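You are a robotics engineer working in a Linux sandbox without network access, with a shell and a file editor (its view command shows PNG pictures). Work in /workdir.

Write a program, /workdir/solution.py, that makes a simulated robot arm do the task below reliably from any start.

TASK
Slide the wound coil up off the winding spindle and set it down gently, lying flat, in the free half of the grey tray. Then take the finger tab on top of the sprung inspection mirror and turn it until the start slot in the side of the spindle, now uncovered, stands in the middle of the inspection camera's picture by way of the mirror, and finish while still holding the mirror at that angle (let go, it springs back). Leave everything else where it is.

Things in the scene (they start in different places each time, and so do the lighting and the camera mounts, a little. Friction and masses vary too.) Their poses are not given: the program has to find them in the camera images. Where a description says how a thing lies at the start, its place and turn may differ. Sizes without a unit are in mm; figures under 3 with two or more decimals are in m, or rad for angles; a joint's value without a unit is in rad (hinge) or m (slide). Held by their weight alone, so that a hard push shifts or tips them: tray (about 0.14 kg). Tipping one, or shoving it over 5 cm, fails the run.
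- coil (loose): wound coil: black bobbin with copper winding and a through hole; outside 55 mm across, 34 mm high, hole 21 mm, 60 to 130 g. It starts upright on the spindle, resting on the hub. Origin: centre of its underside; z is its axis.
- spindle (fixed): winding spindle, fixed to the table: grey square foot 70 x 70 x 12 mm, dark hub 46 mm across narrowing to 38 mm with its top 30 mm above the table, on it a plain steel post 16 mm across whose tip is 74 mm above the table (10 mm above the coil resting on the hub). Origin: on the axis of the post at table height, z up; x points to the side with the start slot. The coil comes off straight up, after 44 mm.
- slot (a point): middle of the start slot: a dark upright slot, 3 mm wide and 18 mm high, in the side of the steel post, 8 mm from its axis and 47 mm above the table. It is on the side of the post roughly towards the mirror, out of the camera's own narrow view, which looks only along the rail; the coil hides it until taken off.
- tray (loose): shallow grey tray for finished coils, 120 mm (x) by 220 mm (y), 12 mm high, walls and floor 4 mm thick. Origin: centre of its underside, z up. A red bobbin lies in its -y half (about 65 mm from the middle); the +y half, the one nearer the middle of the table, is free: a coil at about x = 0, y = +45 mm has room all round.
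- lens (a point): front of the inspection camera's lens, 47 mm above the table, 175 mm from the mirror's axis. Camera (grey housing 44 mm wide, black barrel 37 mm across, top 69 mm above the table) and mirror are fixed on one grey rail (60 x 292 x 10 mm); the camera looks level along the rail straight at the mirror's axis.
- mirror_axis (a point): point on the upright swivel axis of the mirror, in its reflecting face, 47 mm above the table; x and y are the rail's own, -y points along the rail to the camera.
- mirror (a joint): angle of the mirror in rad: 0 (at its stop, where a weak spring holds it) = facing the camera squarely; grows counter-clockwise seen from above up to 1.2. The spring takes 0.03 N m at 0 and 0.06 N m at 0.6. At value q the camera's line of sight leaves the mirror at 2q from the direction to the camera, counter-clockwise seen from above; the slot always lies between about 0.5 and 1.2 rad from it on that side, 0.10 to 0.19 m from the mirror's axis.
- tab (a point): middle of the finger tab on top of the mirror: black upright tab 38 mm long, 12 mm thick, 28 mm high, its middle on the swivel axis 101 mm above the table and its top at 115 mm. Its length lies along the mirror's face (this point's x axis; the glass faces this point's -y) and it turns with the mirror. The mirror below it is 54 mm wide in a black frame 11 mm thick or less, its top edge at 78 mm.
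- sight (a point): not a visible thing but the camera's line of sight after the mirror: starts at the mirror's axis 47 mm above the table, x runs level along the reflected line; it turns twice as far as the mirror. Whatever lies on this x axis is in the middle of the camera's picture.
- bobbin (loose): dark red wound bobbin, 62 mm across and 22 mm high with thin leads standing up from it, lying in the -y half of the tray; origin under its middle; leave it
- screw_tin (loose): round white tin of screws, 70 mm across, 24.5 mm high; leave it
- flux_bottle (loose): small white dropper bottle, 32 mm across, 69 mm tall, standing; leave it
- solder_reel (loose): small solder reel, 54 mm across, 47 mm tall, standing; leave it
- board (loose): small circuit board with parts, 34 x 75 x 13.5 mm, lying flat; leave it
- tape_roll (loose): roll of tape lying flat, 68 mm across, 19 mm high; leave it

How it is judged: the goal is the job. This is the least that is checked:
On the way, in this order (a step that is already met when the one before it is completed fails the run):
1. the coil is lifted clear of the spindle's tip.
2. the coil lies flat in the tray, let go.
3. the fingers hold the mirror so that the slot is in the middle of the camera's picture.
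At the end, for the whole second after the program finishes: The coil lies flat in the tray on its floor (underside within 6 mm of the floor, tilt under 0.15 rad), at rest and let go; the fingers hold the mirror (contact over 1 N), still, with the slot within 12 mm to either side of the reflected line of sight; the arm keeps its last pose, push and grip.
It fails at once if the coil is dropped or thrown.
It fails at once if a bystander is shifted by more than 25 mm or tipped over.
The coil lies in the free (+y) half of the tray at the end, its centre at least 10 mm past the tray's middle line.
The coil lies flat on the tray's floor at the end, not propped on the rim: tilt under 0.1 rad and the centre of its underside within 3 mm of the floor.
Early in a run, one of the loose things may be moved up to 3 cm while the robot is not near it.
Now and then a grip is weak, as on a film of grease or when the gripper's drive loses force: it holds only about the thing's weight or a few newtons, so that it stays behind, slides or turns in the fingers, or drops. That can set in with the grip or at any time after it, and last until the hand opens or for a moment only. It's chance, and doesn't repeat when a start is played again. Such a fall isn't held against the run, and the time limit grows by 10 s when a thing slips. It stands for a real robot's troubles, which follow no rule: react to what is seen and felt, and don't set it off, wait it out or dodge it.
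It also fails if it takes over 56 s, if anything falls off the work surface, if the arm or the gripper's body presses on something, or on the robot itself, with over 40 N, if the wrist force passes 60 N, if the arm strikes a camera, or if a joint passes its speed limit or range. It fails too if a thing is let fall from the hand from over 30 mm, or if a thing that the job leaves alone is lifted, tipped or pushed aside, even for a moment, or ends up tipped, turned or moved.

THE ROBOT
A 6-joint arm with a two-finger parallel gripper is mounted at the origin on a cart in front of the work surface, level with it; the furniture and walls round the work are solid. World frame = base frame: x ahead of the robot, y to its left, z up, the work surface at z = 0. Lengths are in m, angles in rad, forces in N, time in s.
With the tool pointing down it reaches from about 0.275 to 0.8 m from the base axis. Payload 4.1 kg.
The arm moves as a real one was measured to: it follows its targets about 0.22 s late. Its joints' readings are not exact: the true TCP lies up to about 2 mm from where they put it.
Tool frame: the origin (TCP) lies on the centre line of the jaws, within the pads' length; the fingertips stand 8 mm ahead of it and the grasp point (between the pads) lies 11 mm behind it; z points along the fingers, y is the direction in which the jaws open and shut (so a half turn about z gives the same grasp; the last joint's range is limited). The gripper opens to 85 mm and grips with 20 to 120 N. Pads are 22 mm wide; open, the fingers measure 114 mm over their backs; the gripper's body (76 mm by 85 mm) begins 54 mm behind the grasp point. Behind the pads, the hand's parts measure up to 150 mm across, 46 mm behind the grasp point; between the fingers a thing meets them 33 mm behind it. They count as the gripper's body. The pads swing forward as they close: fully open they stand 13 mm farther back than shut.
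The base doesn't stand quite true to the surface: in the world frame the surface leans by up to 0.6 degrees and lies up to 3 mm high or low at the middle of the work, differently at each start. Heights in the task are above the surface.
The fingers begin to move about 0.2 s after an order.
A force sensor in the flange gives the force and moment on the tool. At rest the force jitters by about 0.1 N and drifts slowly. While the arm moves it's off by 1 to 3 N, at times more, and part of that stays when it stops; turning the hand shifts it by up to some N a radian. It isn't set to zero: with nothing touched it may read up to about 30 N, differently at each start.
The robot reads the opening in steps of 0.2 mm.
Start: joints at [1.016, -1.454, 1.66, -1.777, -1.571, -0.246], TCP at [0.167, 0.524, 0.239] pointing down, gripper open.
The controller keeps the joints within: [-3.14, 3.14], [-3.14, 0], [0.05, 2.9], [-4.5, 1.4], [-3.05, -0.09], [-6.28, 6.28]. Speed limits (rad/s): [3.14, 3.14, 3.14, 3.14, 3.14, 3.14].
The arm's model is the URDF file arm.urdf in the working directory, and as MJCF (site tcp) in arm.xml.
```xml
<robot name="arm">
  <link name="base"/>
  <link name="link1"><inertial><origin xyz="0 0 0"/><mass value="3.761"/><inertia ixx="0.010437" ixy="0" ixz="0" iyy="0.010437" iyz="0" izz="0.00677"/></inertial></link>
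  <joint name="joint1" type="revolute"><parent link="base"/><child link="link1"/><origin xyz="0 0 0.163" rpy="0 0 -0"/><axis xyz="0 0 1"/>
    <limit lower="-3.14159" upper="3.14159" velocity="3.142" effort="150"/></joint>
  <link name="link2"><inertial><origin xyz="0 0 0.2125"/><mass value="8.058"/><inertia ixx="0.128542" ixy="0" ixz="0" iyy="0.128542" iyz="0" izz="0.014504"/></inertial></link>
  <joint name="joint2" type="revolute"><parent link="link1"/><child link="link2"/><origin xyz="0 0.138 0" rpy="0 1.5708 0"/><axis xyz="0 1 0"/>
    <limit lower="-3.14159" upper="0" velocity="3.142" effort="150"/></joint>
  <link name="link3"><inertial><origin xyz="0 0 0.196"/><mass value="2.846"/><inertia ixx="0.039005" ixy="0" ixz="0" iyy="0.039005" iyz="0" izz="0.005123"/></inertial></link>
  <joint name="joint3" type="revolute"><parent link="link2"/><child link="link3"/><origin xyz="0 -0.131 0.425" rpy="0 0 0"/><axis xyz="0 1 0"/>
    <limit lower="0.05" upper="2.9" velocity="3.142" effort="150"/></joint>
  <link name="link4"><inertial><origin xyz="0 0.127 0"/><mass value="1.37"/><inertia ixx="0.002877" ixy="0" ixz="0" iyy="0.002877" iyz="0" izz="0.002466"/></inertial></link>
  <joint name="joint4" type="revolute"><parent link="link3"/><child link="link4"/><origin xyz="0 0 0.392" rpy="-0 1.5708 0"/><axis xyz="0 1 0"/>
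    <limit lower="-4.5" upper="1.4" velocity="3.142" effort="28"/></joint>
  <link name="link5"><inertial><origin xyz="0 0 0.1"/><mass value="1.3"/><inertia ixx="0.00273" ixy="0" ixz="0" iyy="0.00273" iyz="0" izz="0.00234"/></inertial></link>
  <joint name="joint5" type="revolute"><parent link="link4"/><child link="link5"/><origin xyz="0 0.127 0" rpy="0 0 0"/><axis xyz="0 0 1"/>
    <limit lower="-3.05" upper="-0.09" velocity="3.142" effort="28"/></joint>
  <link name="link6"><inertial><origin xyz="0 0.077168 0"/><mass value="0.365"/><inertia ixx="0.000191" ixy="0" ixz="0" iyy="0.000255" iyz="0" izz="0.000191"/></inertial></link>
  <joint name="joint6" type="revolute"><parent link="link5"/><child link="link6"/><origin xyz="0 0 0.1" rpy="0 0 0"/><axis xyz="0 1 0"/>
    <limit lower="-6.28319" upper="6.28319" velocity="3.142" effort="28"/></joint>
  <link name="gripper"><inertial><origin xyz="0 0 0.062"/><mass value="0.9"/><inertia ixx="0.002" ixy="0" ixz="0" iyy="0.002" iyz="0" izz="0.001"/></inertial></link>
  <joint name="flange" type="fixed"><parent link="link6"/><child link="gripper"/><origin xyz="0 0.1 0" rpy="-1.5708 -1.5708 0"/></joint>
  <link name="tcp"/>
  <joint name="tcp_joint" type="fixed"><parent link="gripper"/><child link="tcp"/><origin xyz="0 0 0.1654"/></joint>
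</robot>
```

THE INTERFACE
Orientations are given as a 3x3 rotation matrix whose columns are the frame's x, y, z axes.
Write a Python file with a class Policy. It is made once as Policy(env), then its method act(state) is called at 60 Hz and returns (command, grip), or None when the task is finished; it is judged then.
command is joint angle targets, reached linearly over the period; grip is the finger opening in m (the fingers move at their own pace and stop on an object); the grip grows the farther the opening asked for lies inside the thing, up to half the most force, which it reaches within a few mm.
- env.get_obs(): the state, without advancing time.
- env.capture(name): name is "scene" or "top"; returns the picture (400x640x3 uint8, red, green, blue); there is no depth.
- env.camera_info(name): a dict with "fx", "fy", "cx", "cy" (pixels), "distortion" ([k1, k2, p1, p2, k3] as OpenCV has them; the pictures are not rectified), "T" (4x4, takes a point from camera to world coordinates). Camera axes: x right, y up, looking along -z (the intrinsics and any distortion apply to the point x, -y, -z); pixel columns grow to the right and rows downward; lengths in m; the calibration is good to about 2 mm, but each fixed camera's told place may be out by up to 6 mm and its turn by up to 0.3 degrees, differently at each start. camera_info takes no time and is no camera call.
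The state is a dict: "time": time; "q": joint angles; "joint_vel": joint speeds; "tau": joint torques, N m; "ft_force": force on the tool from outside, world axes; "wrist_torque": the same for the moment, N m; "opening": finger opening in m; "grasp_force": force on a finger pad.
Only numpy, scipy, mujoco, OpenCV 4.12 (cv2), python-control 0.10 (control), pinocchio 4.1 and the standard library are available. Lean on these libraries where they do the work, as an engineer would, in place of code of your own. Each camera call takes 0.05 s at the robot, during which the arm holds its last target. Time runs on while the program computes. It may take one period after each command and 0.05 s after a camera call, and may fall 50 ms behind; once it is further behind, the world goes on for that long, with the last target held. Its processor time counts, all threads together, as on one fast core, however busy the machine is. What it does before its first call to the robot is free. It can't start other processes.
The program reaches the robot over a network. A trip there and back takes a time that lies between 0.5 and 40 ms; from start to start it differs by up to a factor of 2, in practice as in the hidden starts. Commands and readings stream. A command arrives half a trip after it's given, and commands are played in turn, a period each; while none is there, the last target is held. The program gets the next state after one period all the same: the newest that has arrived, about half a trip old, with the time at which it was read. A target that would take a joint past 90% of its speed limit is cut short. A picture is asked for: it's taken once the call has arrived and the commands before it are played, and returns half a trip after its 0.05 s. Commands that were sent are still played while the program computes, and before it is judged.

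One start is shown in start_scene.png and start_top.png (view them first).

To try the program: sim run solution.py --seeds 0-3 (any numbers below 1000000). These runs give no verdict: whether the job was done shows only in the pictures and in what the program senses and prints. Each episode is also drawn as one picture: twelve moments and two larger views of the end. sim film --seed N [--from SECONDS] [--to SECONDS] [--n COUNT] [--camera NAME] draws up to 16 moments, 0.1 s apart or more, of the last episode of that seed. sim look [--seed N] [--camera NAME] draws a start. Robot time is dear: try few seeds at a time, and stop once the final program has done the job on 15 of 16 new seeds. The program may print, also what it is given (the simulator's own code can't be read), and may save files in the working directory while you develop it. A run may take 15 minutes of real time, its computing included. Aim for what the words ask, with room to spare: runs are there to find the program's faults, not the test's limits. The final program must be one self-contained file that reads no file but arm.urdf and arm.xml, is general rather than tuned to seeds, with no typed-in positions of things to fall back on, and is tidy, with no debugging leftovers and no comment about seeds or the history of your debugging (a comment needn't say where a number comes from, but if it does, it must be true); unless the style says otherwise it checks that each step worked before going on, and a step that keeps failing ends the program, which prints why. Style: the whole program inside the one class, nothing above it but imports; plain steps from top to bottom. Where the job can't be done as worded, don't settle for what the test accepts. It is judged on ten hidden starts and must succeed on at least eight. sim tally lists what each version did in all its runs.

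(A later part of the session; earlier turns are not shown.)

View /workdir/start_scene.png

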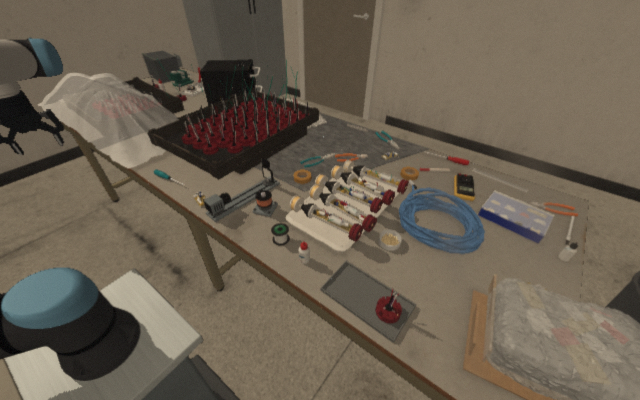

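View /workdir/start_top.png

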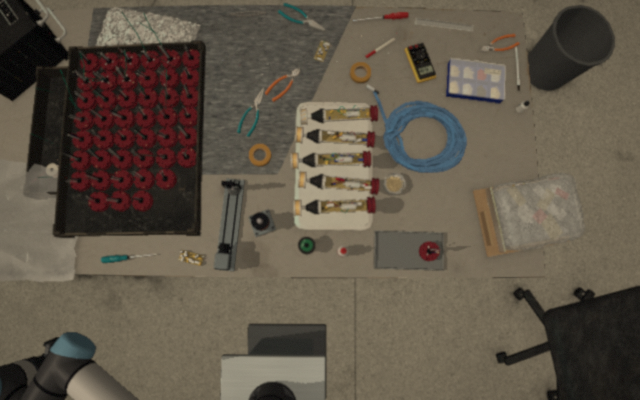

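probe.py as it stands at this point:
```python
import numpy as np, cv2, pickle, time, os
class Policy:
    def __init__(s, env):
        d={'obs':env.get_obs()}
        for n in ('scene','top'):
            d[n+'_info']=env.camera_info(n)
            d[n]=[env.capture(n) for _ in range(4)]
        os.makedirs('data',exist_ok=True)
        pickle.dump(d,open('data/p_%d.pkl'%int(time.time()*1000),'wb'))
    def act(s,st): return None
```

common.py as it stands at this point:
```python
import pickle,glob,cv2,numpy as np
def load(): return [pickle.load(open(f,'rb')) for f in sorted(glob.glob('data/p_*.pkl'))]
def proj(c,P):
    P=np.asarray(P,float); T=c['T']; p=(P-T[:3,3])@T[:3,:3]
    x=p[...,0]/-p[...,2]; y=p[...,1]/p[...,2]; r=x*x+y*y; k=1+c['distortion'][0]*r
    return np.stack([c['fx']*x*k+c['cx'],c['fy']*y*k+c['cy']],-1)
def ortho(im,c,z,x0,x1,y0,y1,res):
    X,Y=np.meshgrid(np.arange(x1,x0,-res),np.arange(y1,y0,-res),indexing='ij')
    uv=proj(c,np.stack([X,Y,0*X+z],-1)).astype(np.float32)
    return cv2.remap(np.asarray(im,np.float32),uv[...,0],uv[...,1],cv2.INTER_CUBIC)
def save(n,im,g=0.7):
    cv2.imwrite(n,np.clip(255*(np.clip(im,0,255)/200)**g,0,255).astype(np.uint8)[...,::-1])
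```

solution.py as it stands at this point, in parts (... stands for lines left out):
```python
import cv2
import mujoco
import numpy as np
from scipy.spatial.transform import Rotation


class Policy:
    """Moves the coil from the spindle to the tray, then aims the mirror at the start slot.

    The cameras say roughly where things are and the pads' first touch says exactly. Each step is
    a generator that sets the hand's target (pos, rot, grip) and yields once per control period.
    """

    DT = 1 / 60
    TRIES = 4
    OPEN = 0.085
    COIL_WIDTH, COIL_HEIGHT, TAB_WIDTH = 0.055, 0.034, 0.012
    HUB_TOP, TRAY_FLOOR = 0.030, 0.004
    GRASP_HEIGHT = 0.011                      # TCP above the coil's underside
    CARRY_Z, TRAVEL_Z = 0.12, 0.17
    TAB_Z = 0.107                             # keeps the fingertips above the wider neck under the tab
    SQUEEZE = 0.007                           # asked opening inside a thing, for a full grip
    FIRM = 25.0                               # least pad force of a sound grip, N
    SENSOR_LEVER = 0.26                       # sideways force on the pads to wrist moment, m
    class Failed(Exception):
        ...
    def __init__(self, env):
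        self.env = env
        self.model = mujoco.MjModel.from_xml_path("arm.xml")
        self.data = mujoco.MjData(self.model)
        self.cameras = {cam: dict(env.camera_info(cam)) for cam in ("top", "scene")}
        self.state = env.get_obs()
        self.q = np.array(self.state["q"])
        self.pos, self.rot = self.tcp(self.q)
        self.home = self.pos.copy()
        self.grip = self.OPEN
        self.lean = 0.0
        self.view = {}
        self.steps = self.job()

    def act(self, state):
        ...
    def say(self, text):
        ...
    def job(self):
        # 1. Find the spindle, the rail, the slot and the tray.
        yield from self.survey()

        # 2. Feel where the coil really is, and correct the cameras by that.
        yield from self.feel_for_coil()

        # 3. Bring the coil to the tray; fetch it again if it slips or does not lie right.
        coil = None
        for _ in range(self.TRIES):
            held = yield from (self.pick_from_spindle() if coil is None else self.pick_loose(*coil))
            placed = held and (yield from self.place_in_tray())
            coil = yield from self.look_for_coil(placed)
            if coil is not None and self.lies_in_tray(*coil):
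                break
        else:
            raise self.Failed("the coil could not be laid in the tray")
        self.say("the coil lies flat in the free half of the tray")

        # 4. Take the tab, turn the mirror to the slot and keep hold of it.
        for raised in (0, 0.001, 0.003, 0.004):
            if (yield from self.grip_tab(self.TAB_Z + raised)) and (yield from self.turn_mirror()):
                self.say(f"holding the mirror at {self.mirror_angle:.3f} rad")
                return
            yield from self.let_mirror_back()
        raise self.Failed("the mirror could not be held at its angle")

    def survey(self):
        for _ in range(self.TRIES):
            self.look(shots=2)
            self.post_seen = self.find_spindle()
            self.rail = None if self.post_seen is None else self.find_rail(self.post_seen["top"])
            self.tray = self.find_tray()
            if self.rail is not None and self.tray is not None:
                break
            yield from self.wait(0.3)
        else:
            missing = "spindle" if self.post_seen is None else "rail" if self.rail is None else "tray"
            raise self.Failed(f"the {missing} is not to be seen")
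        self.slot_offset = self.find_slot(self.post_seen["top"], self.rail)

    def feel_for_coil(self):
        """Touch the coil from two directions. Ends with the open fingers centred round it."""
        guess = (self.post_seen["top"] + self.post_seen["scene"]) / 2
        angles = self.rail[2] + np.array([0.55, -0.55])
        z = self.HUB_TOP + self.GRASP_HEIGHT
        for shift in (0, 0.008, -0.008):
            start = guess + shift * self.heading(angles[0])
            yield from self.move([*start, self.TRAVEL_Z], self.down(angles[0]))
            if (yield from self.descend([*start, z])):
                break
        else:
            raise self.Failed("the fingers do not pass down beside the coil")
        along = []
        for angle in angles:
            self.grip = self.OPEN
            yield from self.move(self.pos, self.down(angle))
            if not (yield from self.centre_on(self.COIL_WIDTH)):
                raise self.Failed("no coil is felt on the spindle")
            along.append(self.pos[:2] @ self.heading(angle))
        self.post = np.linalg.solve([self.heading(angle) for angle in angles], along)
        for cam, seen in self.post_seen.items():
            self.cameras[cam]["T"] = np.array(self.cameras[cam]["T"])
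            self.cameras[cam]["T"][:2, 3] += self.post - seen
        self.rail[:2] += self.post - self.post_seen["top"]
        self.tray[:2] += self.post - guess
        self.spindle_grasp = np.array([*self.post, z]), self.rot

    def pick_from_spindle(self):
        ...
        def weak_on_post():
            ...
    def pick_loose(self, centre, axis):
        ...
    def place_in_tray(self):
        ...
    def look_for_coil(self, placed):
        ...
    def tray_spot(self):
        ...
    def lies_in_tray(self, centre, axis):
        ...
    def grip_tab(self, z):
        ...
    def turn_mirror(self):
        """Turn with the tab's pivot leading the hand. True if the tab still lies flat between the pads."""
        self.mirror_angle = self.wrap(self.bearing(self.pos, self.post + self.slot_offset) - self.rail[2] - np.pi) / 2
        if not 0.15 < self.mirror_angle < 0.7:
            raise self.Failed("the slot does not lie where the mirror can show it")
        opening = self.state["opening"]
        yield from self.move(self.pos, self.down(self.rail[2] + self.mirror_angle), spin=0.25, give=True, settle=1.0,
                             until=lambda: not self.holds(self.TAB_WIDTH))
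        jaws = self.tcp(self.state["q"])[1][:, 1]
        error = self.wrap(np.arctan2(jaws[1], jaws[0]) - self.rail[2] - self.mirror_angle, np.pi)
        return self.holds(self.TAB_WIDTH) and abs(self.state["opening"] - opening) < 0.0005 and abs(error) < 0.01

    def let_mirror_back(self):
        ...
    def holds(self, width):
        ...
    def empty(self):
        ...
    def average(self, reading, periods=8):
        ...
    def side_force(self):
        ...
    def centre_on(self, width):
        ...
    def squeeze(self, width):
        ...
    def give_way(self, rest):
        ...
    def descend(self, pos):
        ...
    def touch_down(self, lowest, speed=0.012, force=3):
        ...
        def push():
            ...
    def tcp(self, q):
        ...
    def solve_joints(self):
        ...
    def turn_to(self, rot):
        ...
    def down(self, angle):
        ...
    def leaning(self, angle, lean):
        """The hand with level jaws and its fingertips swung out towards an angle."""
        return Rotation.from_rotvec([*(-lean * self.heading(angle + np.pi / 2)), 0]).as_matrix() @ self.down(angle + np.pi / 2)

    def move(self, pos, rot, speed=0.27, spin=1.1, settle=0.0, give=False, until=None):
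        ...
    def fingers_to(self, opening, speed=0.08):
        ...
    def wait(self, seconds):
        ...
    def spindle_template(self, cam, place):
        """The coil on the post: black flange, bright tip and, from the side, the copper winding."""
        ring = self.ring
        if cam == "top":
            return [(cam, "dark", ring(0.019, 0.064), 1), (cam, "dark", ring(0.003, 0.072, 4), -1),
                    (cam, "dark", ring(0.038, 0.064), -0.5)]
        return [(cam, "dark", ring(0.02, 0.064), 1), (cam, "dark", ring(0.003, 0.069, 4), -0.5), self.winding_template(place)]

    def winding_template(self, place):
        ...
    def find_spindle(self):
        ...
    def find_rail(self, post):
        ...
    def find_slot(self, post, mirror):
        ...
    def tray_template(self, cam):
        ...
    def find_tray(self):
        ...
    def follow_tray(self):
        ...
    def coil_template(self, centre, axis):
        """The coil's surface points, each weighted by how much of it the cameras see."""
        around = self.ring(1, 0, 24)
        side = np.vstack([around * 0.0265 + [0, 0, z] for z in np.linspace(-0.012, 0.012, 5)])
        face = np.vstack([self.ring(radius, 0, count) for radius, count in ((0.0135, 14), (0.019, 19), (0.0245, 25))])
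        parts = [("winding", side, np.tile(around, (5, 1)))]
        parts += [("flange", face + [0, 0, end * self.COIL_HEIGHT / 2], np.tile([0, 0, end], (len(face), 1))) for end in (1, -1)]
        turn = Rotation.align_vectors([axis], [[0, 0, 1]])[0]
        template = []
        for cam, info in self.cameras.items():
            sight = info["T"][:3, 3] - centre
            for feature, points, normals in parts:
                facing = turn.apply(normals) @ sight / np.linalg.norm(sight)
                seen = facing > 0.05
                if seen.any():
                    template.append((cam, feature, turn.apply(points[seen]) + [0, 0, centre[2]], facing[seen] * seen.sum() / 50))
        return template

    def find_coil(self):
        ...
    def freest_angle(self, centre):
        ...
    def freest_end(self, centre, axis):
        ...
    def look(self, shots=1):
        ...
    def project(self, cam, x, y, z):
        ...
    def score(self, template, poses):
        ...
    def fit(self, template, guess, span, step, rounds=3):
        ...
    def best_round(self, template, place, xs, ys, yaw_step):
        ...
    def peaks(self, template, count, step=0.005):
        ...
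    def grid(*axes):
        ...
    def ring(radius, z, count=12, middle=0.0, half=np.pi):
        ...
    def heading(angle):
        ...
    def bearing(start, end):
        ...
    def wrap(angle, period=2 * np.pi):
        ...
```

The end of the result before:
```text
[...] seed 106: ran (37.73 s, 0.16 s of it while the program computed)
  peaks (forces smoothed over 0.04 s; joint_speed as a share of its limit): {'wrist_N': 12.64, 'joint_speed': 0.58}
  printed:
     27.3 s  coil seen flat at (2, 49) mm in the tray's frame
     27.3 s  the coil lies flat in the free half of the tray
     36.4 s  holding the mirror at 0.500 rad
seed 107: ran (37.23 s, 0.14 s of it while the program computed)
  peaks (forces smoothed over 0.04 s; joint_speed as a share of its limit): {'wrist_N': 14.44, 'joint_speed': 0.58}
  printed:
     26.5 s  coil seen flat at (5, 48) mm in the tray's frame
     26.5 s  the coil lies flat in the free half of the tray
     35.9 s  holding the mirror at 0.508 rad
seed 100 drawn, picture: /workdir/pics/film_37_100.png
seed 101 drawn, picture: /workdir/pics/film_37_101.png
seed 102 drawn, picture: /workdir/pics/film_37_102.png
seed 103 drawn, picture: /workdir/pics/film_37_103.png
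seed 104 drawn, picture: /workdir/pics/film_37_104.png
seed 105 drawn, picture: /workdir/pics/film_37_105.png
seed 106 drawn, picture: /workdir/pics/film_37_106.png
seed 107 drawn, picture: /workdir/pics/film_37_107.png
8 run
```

```bash
cd /workdir; python3 - <<'E'
s=open('solution.py').read()
def rep(a,b):
    global s
    assert s.count(a)==1,a
    s=s.replace(a,b)
rep('''            self.grip = self.OPEN
            yield from self.move(self.pos, self.down(angle))
            if not (yield from self.centre_on(self.COIL_WIDTH)):
                raise self.Failed("no coil is felt on the spindle")
''','''            for _ in range(self.TRIES):
                self.grip = self.OPEN
                yield from self.move(self.pos, self.down(angle))
                if (yield from self.centre_on(self.COIL_WIDTH)):
                    break
            else:
                raise self.Failed("the hand cannot be centred on the coil")
''')
rep('''        return Rotation.from_rotvec([*(-lean * self.heading(angle + np.pi / 2)), 0]).as_matrix() @ self.down(angle + np.pi / 2)''','''        jaws = angle + np.pi / 2
        return Rotation.from_rotvec([*(-lean * self.heading(jaws)), 0]).as_matrix() @ self.down(jaws)''')
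rep('''ring(0.003, 0.069, 4), -0.5), self.winding_template(place)]''','''ring(0.003, 0.069, 4), -0.5),
                self.winding_template(place)]''')
rep('''        parts += [("flange", face + [0, 0, end * self.COIL_HEIGHT / 2], np.tile([0, 0, end], (len(face), 1))) for end in (1, -1)]''','''        for end in (1, -1):
            parts.append(("flange", face + [0, 0, end * self.COIL_HEIGHT / 2], np.tile([0, 0, end], (len(face), 1))))''')
rep('''                    template.append((cam, feature, turn.apply(points[seen]) + [0, 0, centre[2]], facing[seen] * seen.sum() / 50))''','''                    weights = facing[seen] * seen.sum() / 50
                    template.append((cam, feature, turn.apply(points[seen]) + [0, 0, centre[2]], weights))''')
rep('''"""Turn with the tab's pivot leading the hand. True if the tab still lies flat between the pads."""''','''"""Turn by half the angle from the lens to the slot, both as seen from the gripped tab, yielding
        sideways to its pivot. True if the tab still lies flat and firm between the pads."""''')
rep('''The cameras say roughly where things are and the pads' first touch says exactly. Each step is''','''The cameras say roughly where things are and the pads' first touch refines that. Each step is''')
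open('solution.py','w').write(s)
E
sim run solution.py --seeds 200-207 | grep -v "lies flat"
```

```text
seed 200: ran (36.17 s, 0.17 s of it while the program computed)
  peaks (forces smoothed over 0.04 s; joint_speed as a share of its limit): {'wrist_N': 12.7, 'joint_speed': 0.58}
  printed:
     26.2 s  coil seen flat at (1, 47) mm in the tray's frame
     34.9 s  holding the mirror at 0.449 rad
seed 201: ran (36.25 s, 0.17 s of it while the program computed)
  peaks (forces smoothed over 0.04 s; joint_speed as a share of its limit): {'wrist_N': 13.9, 'joint_speed': 0.58}
  printed:
     26.2 s  coil seen flat at (0, 51) mm in the tray's frame
     34.9 s  holding the mirror at 0.448 rad
seed 202: ran (35.77 s, 0.25 s of it while the program computed)
  peaks (forces smoothed over 0.04 s; joint_speed as a share of its limit): {'wrist_N': 13.3, 'joint_speed': 0.58}
  printed:
     26.0 s  coil seen flat at (4, 52) mm in the tray's frame
     34.5 s  holding the mirror at 0.402 rad
seed 203: ran (35.93 s, 0.24 s of it while the program computed)
  peaks (forces smoothed over 0.04 s; joint_speed as a share of its limit): {'wrist_N': 10.56, 'joint_speed': 0.58}
  printed:
     25.3 s  coil seen flat at (6, 46) mm in the tray's frame
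     34.6 s  holding the mirror at 0.505 rad
seed 204: ran (37.36 s, 0.12 s of it while the program computed)
  peaks (forces smoothed over 0.04 s; joint_speed as a share of its limit): {'wrist_N': 12.42, 'joint_speed': 0.58}
  printed:
     26.9 s  coil seen flat at (5, 49) mm in the tray's frame
     36.0 s  holding the mirror at 0.459 rad
seed 205: ran (4.09 s, 0.6 s of it while the program computed)
  peaks (forces smoothed over 0.04 s; joint_speed as a share of its limit): {'wrist_N': 0.03, 'joint_speed': 0.0}
  printed:
      2.8 s  giving up: the tray is not to be seen
seed 206: ran (37.98 s, 0.15 s of it while the program computed)
  peaks (forces smoothed over 0.04 s; joint_speed as a share of its limit): {'wrist_N': 12.22, 'joint_speed': 0.58}
  printed:
     13.6 s  the grip has gone weak; setting the coil back to grip it again
     28.1 s  coil seen flat at (2, 52) mm in the tray's frame
     36.7 s  holding the mirror at 0.388 rad
seed 207: ran (41.54 s, 0.1 s of it while the program computed)
  peaks (forces smoothed over 0.04 s; joint_speed as a share of its limit): {'wrist_N': 12.75, 'joint_speed': 0.58}
  printed:
     14.2 s  the grip has gone weak; setting the coil back to grip it again
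     16.8 s  the grip has gone weak; setting the coil back to grip it again
     31.8 s  coil seen flat at (1, 46) mm in the tray's frame
     40.2 s  holding the mirror at 0.393 rad
seed 200 drawn, picture: /workdir/pics/film_45_200.png
seed 201 drawn, picture: /workdir/pics/film_45_201.png
seed 202 drawn, picture: /workdir/pics/film_45_202.png
seed 203 drawn, picture: /workdir/pics/film_45_203.png
seed 204 drawn, picture: /workdir/pics/film_45_204.png
seed 205 drawn, picture: /workdir/pics/film_45_205.png
seed 206 drawn, picture: /workdir/pics/film_45_206.png
seed 207 drawn, picture: /workdir/pics/film_45_207.png
8 run
```

```bash
cd /workdir; sed -i 's/range(4)/range(2)/' probe.py; sim run probe.py --seeds 205 | tail -1; sim run probe.py --seeds 300-335 | tail -1
cat > tv2.py <<'E'
from common import *
import solution,importlib,sys
np.set_printoptions(precision=3,suppress=True,linewidth=200)
D=load();tiles=[]
class Env:
    def __init__(s,d): s.d=d;s.i=0
    def capture(s,n): s.i+=1;return s.d[n][s.i%2]
    def camera_info(s,n): return s.d[n+'_info']
    def get_obs(s): return s.d['obs']
for i,d in enumerate(D):
    p=solution.Policy(Env(d));p.look(2);Q=[];fit=p.fit
    def f(*a):
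        r=fit(*a);Q.append(r[1]);return r
    p.fit=f
    sp=p.find_spindle();q=np.array(Q[:10]).reshape(5,2).sum(1);Q.clear()
    r=p.find_rail(sp['top']);qr=Q[0];Q.clear()
    so=p.find_slot(sp['top'],r);Q.clear()
    t=p.find_tray();qt=np.array(Q)
    print(i,'sp',q.max().round(2),((sp['scene']-sp['top'])*1e3).round(),'rail',round(qr,2),r,'d,a',np.array([np.hypot(*(r[:2]-sp['top'])),p.wrap(p.bearing(r,sp['top'])-r[2]-np.pi),p.wrap(p.bearing([0,0],so)-r[2]),np.hypot(*so)*1e3]),'tray',qt,t)
    if t is None or i==14 or qt[:2].max()<.62:
        tiles.append(np.hstack([d['top'][0][150:350,330:530],d['scene'][0][200:400,270:470],np.dstack([p.view['scene']['lines'][200:400,270:470]*200]*3),np.dstack([p.view['top']['red'][150:350,330:530]*200]*3)]))
save('z.png',cv2.resize(np.vstack(tiles[:4]),None,fx=2,fy=2))
E
python3 tv2.py
```

View /workdir/z.png

```text
1 run
36 run
0 sp 2.96 [ 6. -6.] rail 1.89 [0.655 0.134 0.065] d,a [0.147 0.784 0.324 8.   ] tray [0.747 0.398 0.523] [ 0.47  -0.48  -0.022]
1 sp 2.92 [2. 7.] rail 1.92 [0.675 0.113 0.052] d,a [0.124 0.881 0.581 8.   ] tray [0.754 0.41  0.211] [ 0.508 -0.474  0.091]
2 sp 2.89 [-7.  5.] rail 1.91 [0.669 0.087 0.032] d,a [0.163 0.623 0.363 8.   ] tray [0.876 0.431 0.298] [ 0.497 -0.439 -0.097]
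3 sp 2.94 [-3.  3.] rail 1.9 [ 0.657  0.106 -0.032] d,a [0.139 0.741 0.241 8.   ] tray [0.736 0.4   0.568] [ 0.476 -0.499  0.143]
4 sp 2.96 [5. 5.] rail 1.93 [ 0.654  0.139 -0.182] d,a [0.157 0.81  0.24  8.   ] tray [0.731 0.466 0.508] [ 0.538 -0.437 -0.034]
5 sp 2.94 [2. 3.] rail 1.9 [ 0.659  0.148 -0.058] d,a [0.163 0.751 0.551 8.   ] tray [0.798 0.511 0.669] [ 0.493 -0.441 -0.084]
6 sp 2.97 [ 6. 11.] rail 1.88 [0.66  0.122 0.051] d,a [0.15  0.668 0.368 8.   ] tray [0.826 0.392 0.646] [ 0.508 -0.51  -0.127]
7 sp 2.91 [-1.  3.] rail 1.92 [ 0.662  0.096 -0.128] d,a [0.124 0.981 0.511 8.   ] tray [0.771 0.481 0.454] [ 0.525 -0.429  0.013]
8 sp 2.91 [-8.  4.] rail 1.91 [0.666 0.136 0.009] d,a [0.133 1.076 0.566 8.   ] tray [0.872 0.503 0.782] [ 0.54  -0.434  0.083]
9 sp 2.93 [5. 3.] rail 1.9 [ 0.691  0.086 -0.072] d,a [0.14  0.751 0.261 8.   ] tray [0.791 0.386 0.659] [ 0.506 -0.439 -0.124]
10 sp 2.99 [ 8. 10.] rail 1.87 [ 0.673  0.154 -0.155] d,a [0.171 0.722 0.502 8.   ] tray [0.669 0.371 0.549] [ 0.554 -0.427  0.128]
11 sp 2.89 [-0. -3.] rail 1.9 [ 0.657  0.096 -0.002] d,a [0.171 0.641 0.581 8.   ] tray [0.853 0.378 0.537] [ 0.496 -0.468 -0.049]
12 sp 2.91 [-0. -5.] rail 1.92 [ 0.662  0.159 -0.15 ] d,a [0.159 0.714 0.224 8.   ] tray [0.755 0.347 0.537] [ 0.503 -0.487 -0.017]
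13 sp 2.97 [-4.  2.] rail 1.9 [ 0.67   0.144 -0.032] d,a [0.144 0.994 0.554 8.   ] tray [0.782 0.453 0.62 ] [ 0.491 -0.51   0.013]
14 sp 2.85 [1. 2.] rail 1.76 [ 0.659  0.083 -0.144] d,a [0.166 0.703 0.213 8.   ] tray [0.455 0.323] None
15 sp 3.0 [-12.   2.] rail 1.92 [ 0.67   0.13  -0.037] d,a [0.154 0.693 0.443 8.   ] tray [0.769 0.473 0.516] [ 0.487 -0.431 -0.057]
16 sp 2.97 [ 2. -2.] rail 1.86 [ 0.666  0.118 -0.127] d,a [0.14  1.033 0.443 8.   ] tray [0.764 0.439 0.611] [ 0.533 -0.447 -0.029]
17 sp 2.84 [7. 8.] rail 1.85 [0.663 0.148 0.058] d,a [0.148 1.008 1.003 5.657] tray [0.912 0.37  0.549] [ 0.529 -0.454 -0.094]
18 sp 2.96 [-7. -6.] rail 1.91 [ 0.67   0.068 -0.073] d,a [0.164 0.583 0.193 8.   ] tray [0.879 0.5   0.781] [ 0.499 -0.462  0.011]
19 sp 2.87 [ 4. -8.] rail 1.86 [0.665 0.133 0.081] d,a [0.168 0.625 0.475 8.   ] tray [0.757 0.419 0.572] [ 0.531 -0.444  0.038]
20 sp 2.97 [2. 6.] rail 1.91 [ 0.66   0.112 -0.066] d,a [0.136 0.827 0.387 8.   ] tray [0.725 0.485 0.701] [ 0.531 -0.429  0.143]
21 sp 2.99 [-10.  -4.] rail 1.79 [0.661 0.136 0.054] d,a [0.163 0.665 0.525 8.   ] tray [0.402 0.315] None
22 sp 2.96 [-3. -0.] rail 1.86 [0.665 0.15  0.028] d,a [0.181 0.785 0.545 8.   ] tray [0.828 0.48  0.607] [ 0.47  -0.466 -0.082]
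23 sp 3.0 [4. 2.] rail 1.9 [ 0.658  0.156 -0.057] d,a [0.167 0.646 0.486 8.   ] tray [0.76  0.473 0.419] [ 0.511 -0.503  0.096]
24 sp 3.0 [ 0. 10.] rail 1.9 [ 0.681  0.126 -0.057] d,a [0.153 0.917 0.477 8.   ] tray [0.738 0.369 0.562] [ 0.473 -0.406  0.013]
25 sp 2.97 [-10.  -5.] rail 1.87 [ 0.664  0.16  -0.007] d,a [0.155 0.707 0.467 8.   ] tray [0.635 0.357 0.431] [ 0.524 -0.463 -0.024]
26 sp 2.9 [-0.  5.] rail 1.88 [ 0.685  0.141 -0.046] d,a [0.145 0.918 0.578 8.   ] tray [0.765 0.353 0.331] [ 0.473 -0.379  0.058]
27 sp 2.95 [2. 6.] rail 1.9 [ 0.653  0.152 -0.099] d,a [0.155 0.617 0.347 8.   ] tray [0.759 0.429 0.519] [ 0.515 -0.433 -0.097]
28 sp 2.98 [  0. -14.] rail 1.9 [ 0.667  0.098 -0.082] d,a [0.161 0.796 0.456 8.   ] tray [0.731 0.459 0.431] [ 0.53  -0.448  0.066]
29 sp 2.88 [3. 3.] rail 1.9 [ 0.663  0.098 -0.181] d,a [0.163 0.691 0.261 8.   ] tray [0.797 0.373 0.462] [ 0.494 -0.495 -0.132]
30 sp 2.92 [ 5. -0.] rail 1.89 [0.664 0.125 0.007] d,a [0.153 1.018 0.478 8.   ] tray [0.698 0.699 0.673] [ 0.549 -0.448  0.096]
31 sp 2.98 [-3. -7.] rail 1.48 [ 0.672  0.124 -0.054] d,a [0.122 0.893 0.523 8.   ] tray [0.558 0.312 0.656] [ 0.498 -0.502  0.116]
32 sp 2.89 [ 0. -7.] rail 1.89 [0.664 0.13  0.062] d,a [0.124 1.06  1.126 5.657] tray [0.816 0.465 0.406] [ 0.505 -0.438  0.038]
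33 sp 2.59 [-1. -4.] rail 1.89 [ 0.68   0.152 -0.169] d,a [0.142 0.866 0.386 8.   ] tray [0.792 0.474 0.677] [ 0.498 -0.454 -0.069]
34 sp 2.97 [-1. -7.] rail 1.9 [ 0.66   0.125 -0.122] d,a [0.151 0.77  0.45  8.   ] tray [0.763 0.42  0.578] [ 0.462 -0.455  0.038]
35 sp 2.99 [6. 6.] rail 1.84 [ 0.661  0.165 -0.019] d,a [0.161 0.709 0.509 8.   ] tray [0.776 0.449 0.725] [ 0.541 -0.456  0.078]
36 sp 2.97 [ 8. -1.] rail 1.89 [ 0.658  0.111 -0.2  ] d,a [0.159 0.706 0.186 8.   ] tray [0.783 0.474 0.607] [ 0.539 -0.443  0.021]
37 sp 2.69 [-4.  8.] rail 1.86 [0.668 0.148 0.049] d,a [0.16  0.887 0.567 8.   ] tray [0.837 0.46  0.663] [ 0.485 -0.437  0.016]
38 sp 2.91 [-3.  6.] rail 1.92 [0.666 0.105 0.015] d,a [0.125 0.845 0.565 8.   ] tray [0.85  0.493 0.793] [ 0.519 -0.497 -0.134]
39 sp 2.85 [ 3. 13.] rail 1.89 [ 0.664  0.137 -0.073] d,a [0.138 0.79  0.47  8.   ] tray [0.791 0.426 0.503] [ 0.536 -0.468  0.121]
40 sp 2.93 [-3.  6.] rail 1.91 [ 0.67   0.133 -0.113] d,a [0.134 1.008 0.508 8.   ] tray [0.777 0.487 0.532] [ 0.545 -0.438  0.001]
41 sp 2.96 [-2. -3.] rail 1.91 [ 0.664  0.142 -0.122] d,a [0.152 0.699 0.499 8.   ] tray [0.812 0.459 0.541] [ 0.523 -0.428 -0.132]
42 sp 2.96 [10. 11.] rail 1.91 [ 0.671  0.127 -0.164] d,a [0.178 0.756 0.456 8.   ] tray [0.819 0.443 0.666] [ 0.487 -0.508  0.126]
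43 sp 3.0 [5. 2.] rail 1.89 [ 0.662  0.136 -0.083] d,a [0.146 0.757 0.337 8.   ] tray [0.73  0.471 0.478] [ 0.502 -0.459 -0.082]
44 sp 3.0 [15. 20.] rail 1.83 [0.661 0.118 0.085] d,a [0.136 0.937 0.567 8.   ] tray [0.763 0.376 0.566] [ 0.547 -0.447 -0.132]
45 sp 2.89 [5. 6.] rail 1.89 [ 0.686  0.151 -0.103] d,a [0.135 0.857 0.317 8.   ] tray [0.798 0.417 0.526] [ 0.521 -0.496  0.033]
46 sp 2.9 [-2. -9.] rail 1.88 [ 0.659  0.122 -0.117] d,a [0.16  0.889 0.479 8.   ] tray [0.769 0.345 0.396] [ 0.458 -0.452  0.026]
47 sp 2.93 [11.  9.] rail 1.82 [ 0.669  0.157 -0.017] d,a [0.16  0.897 0.972 5.657] tray [0.829 0.439 0.23 ] [ 0.525 -0.443 -0.114]
48 sp 2.95 [1. 5.] rail 1.89 [ 0.668  0.125 -0.083] d,a [0.165 0.61  0.35  8.   ] tray [0.847 0.477 0.445] [ 0.489 -0.516  0.128]
49 sp 2.86 [3. 7.] rail 1.85 [ 0.668  0.122 -0.092] d,a [0.17 0.85 0.34 8.  ] tray [0.761 0.381 0.638] [ 0.475 -0.442 -0.069]
50 sp 2.95 [-9. -1.] rail 1.9 [ 0.67   0.096 -0.127] d,a [0.119 0.884 1.029 5.657] tray [0.766 0.405 0.464] [ 0.525 -0.44  -0.047]
```

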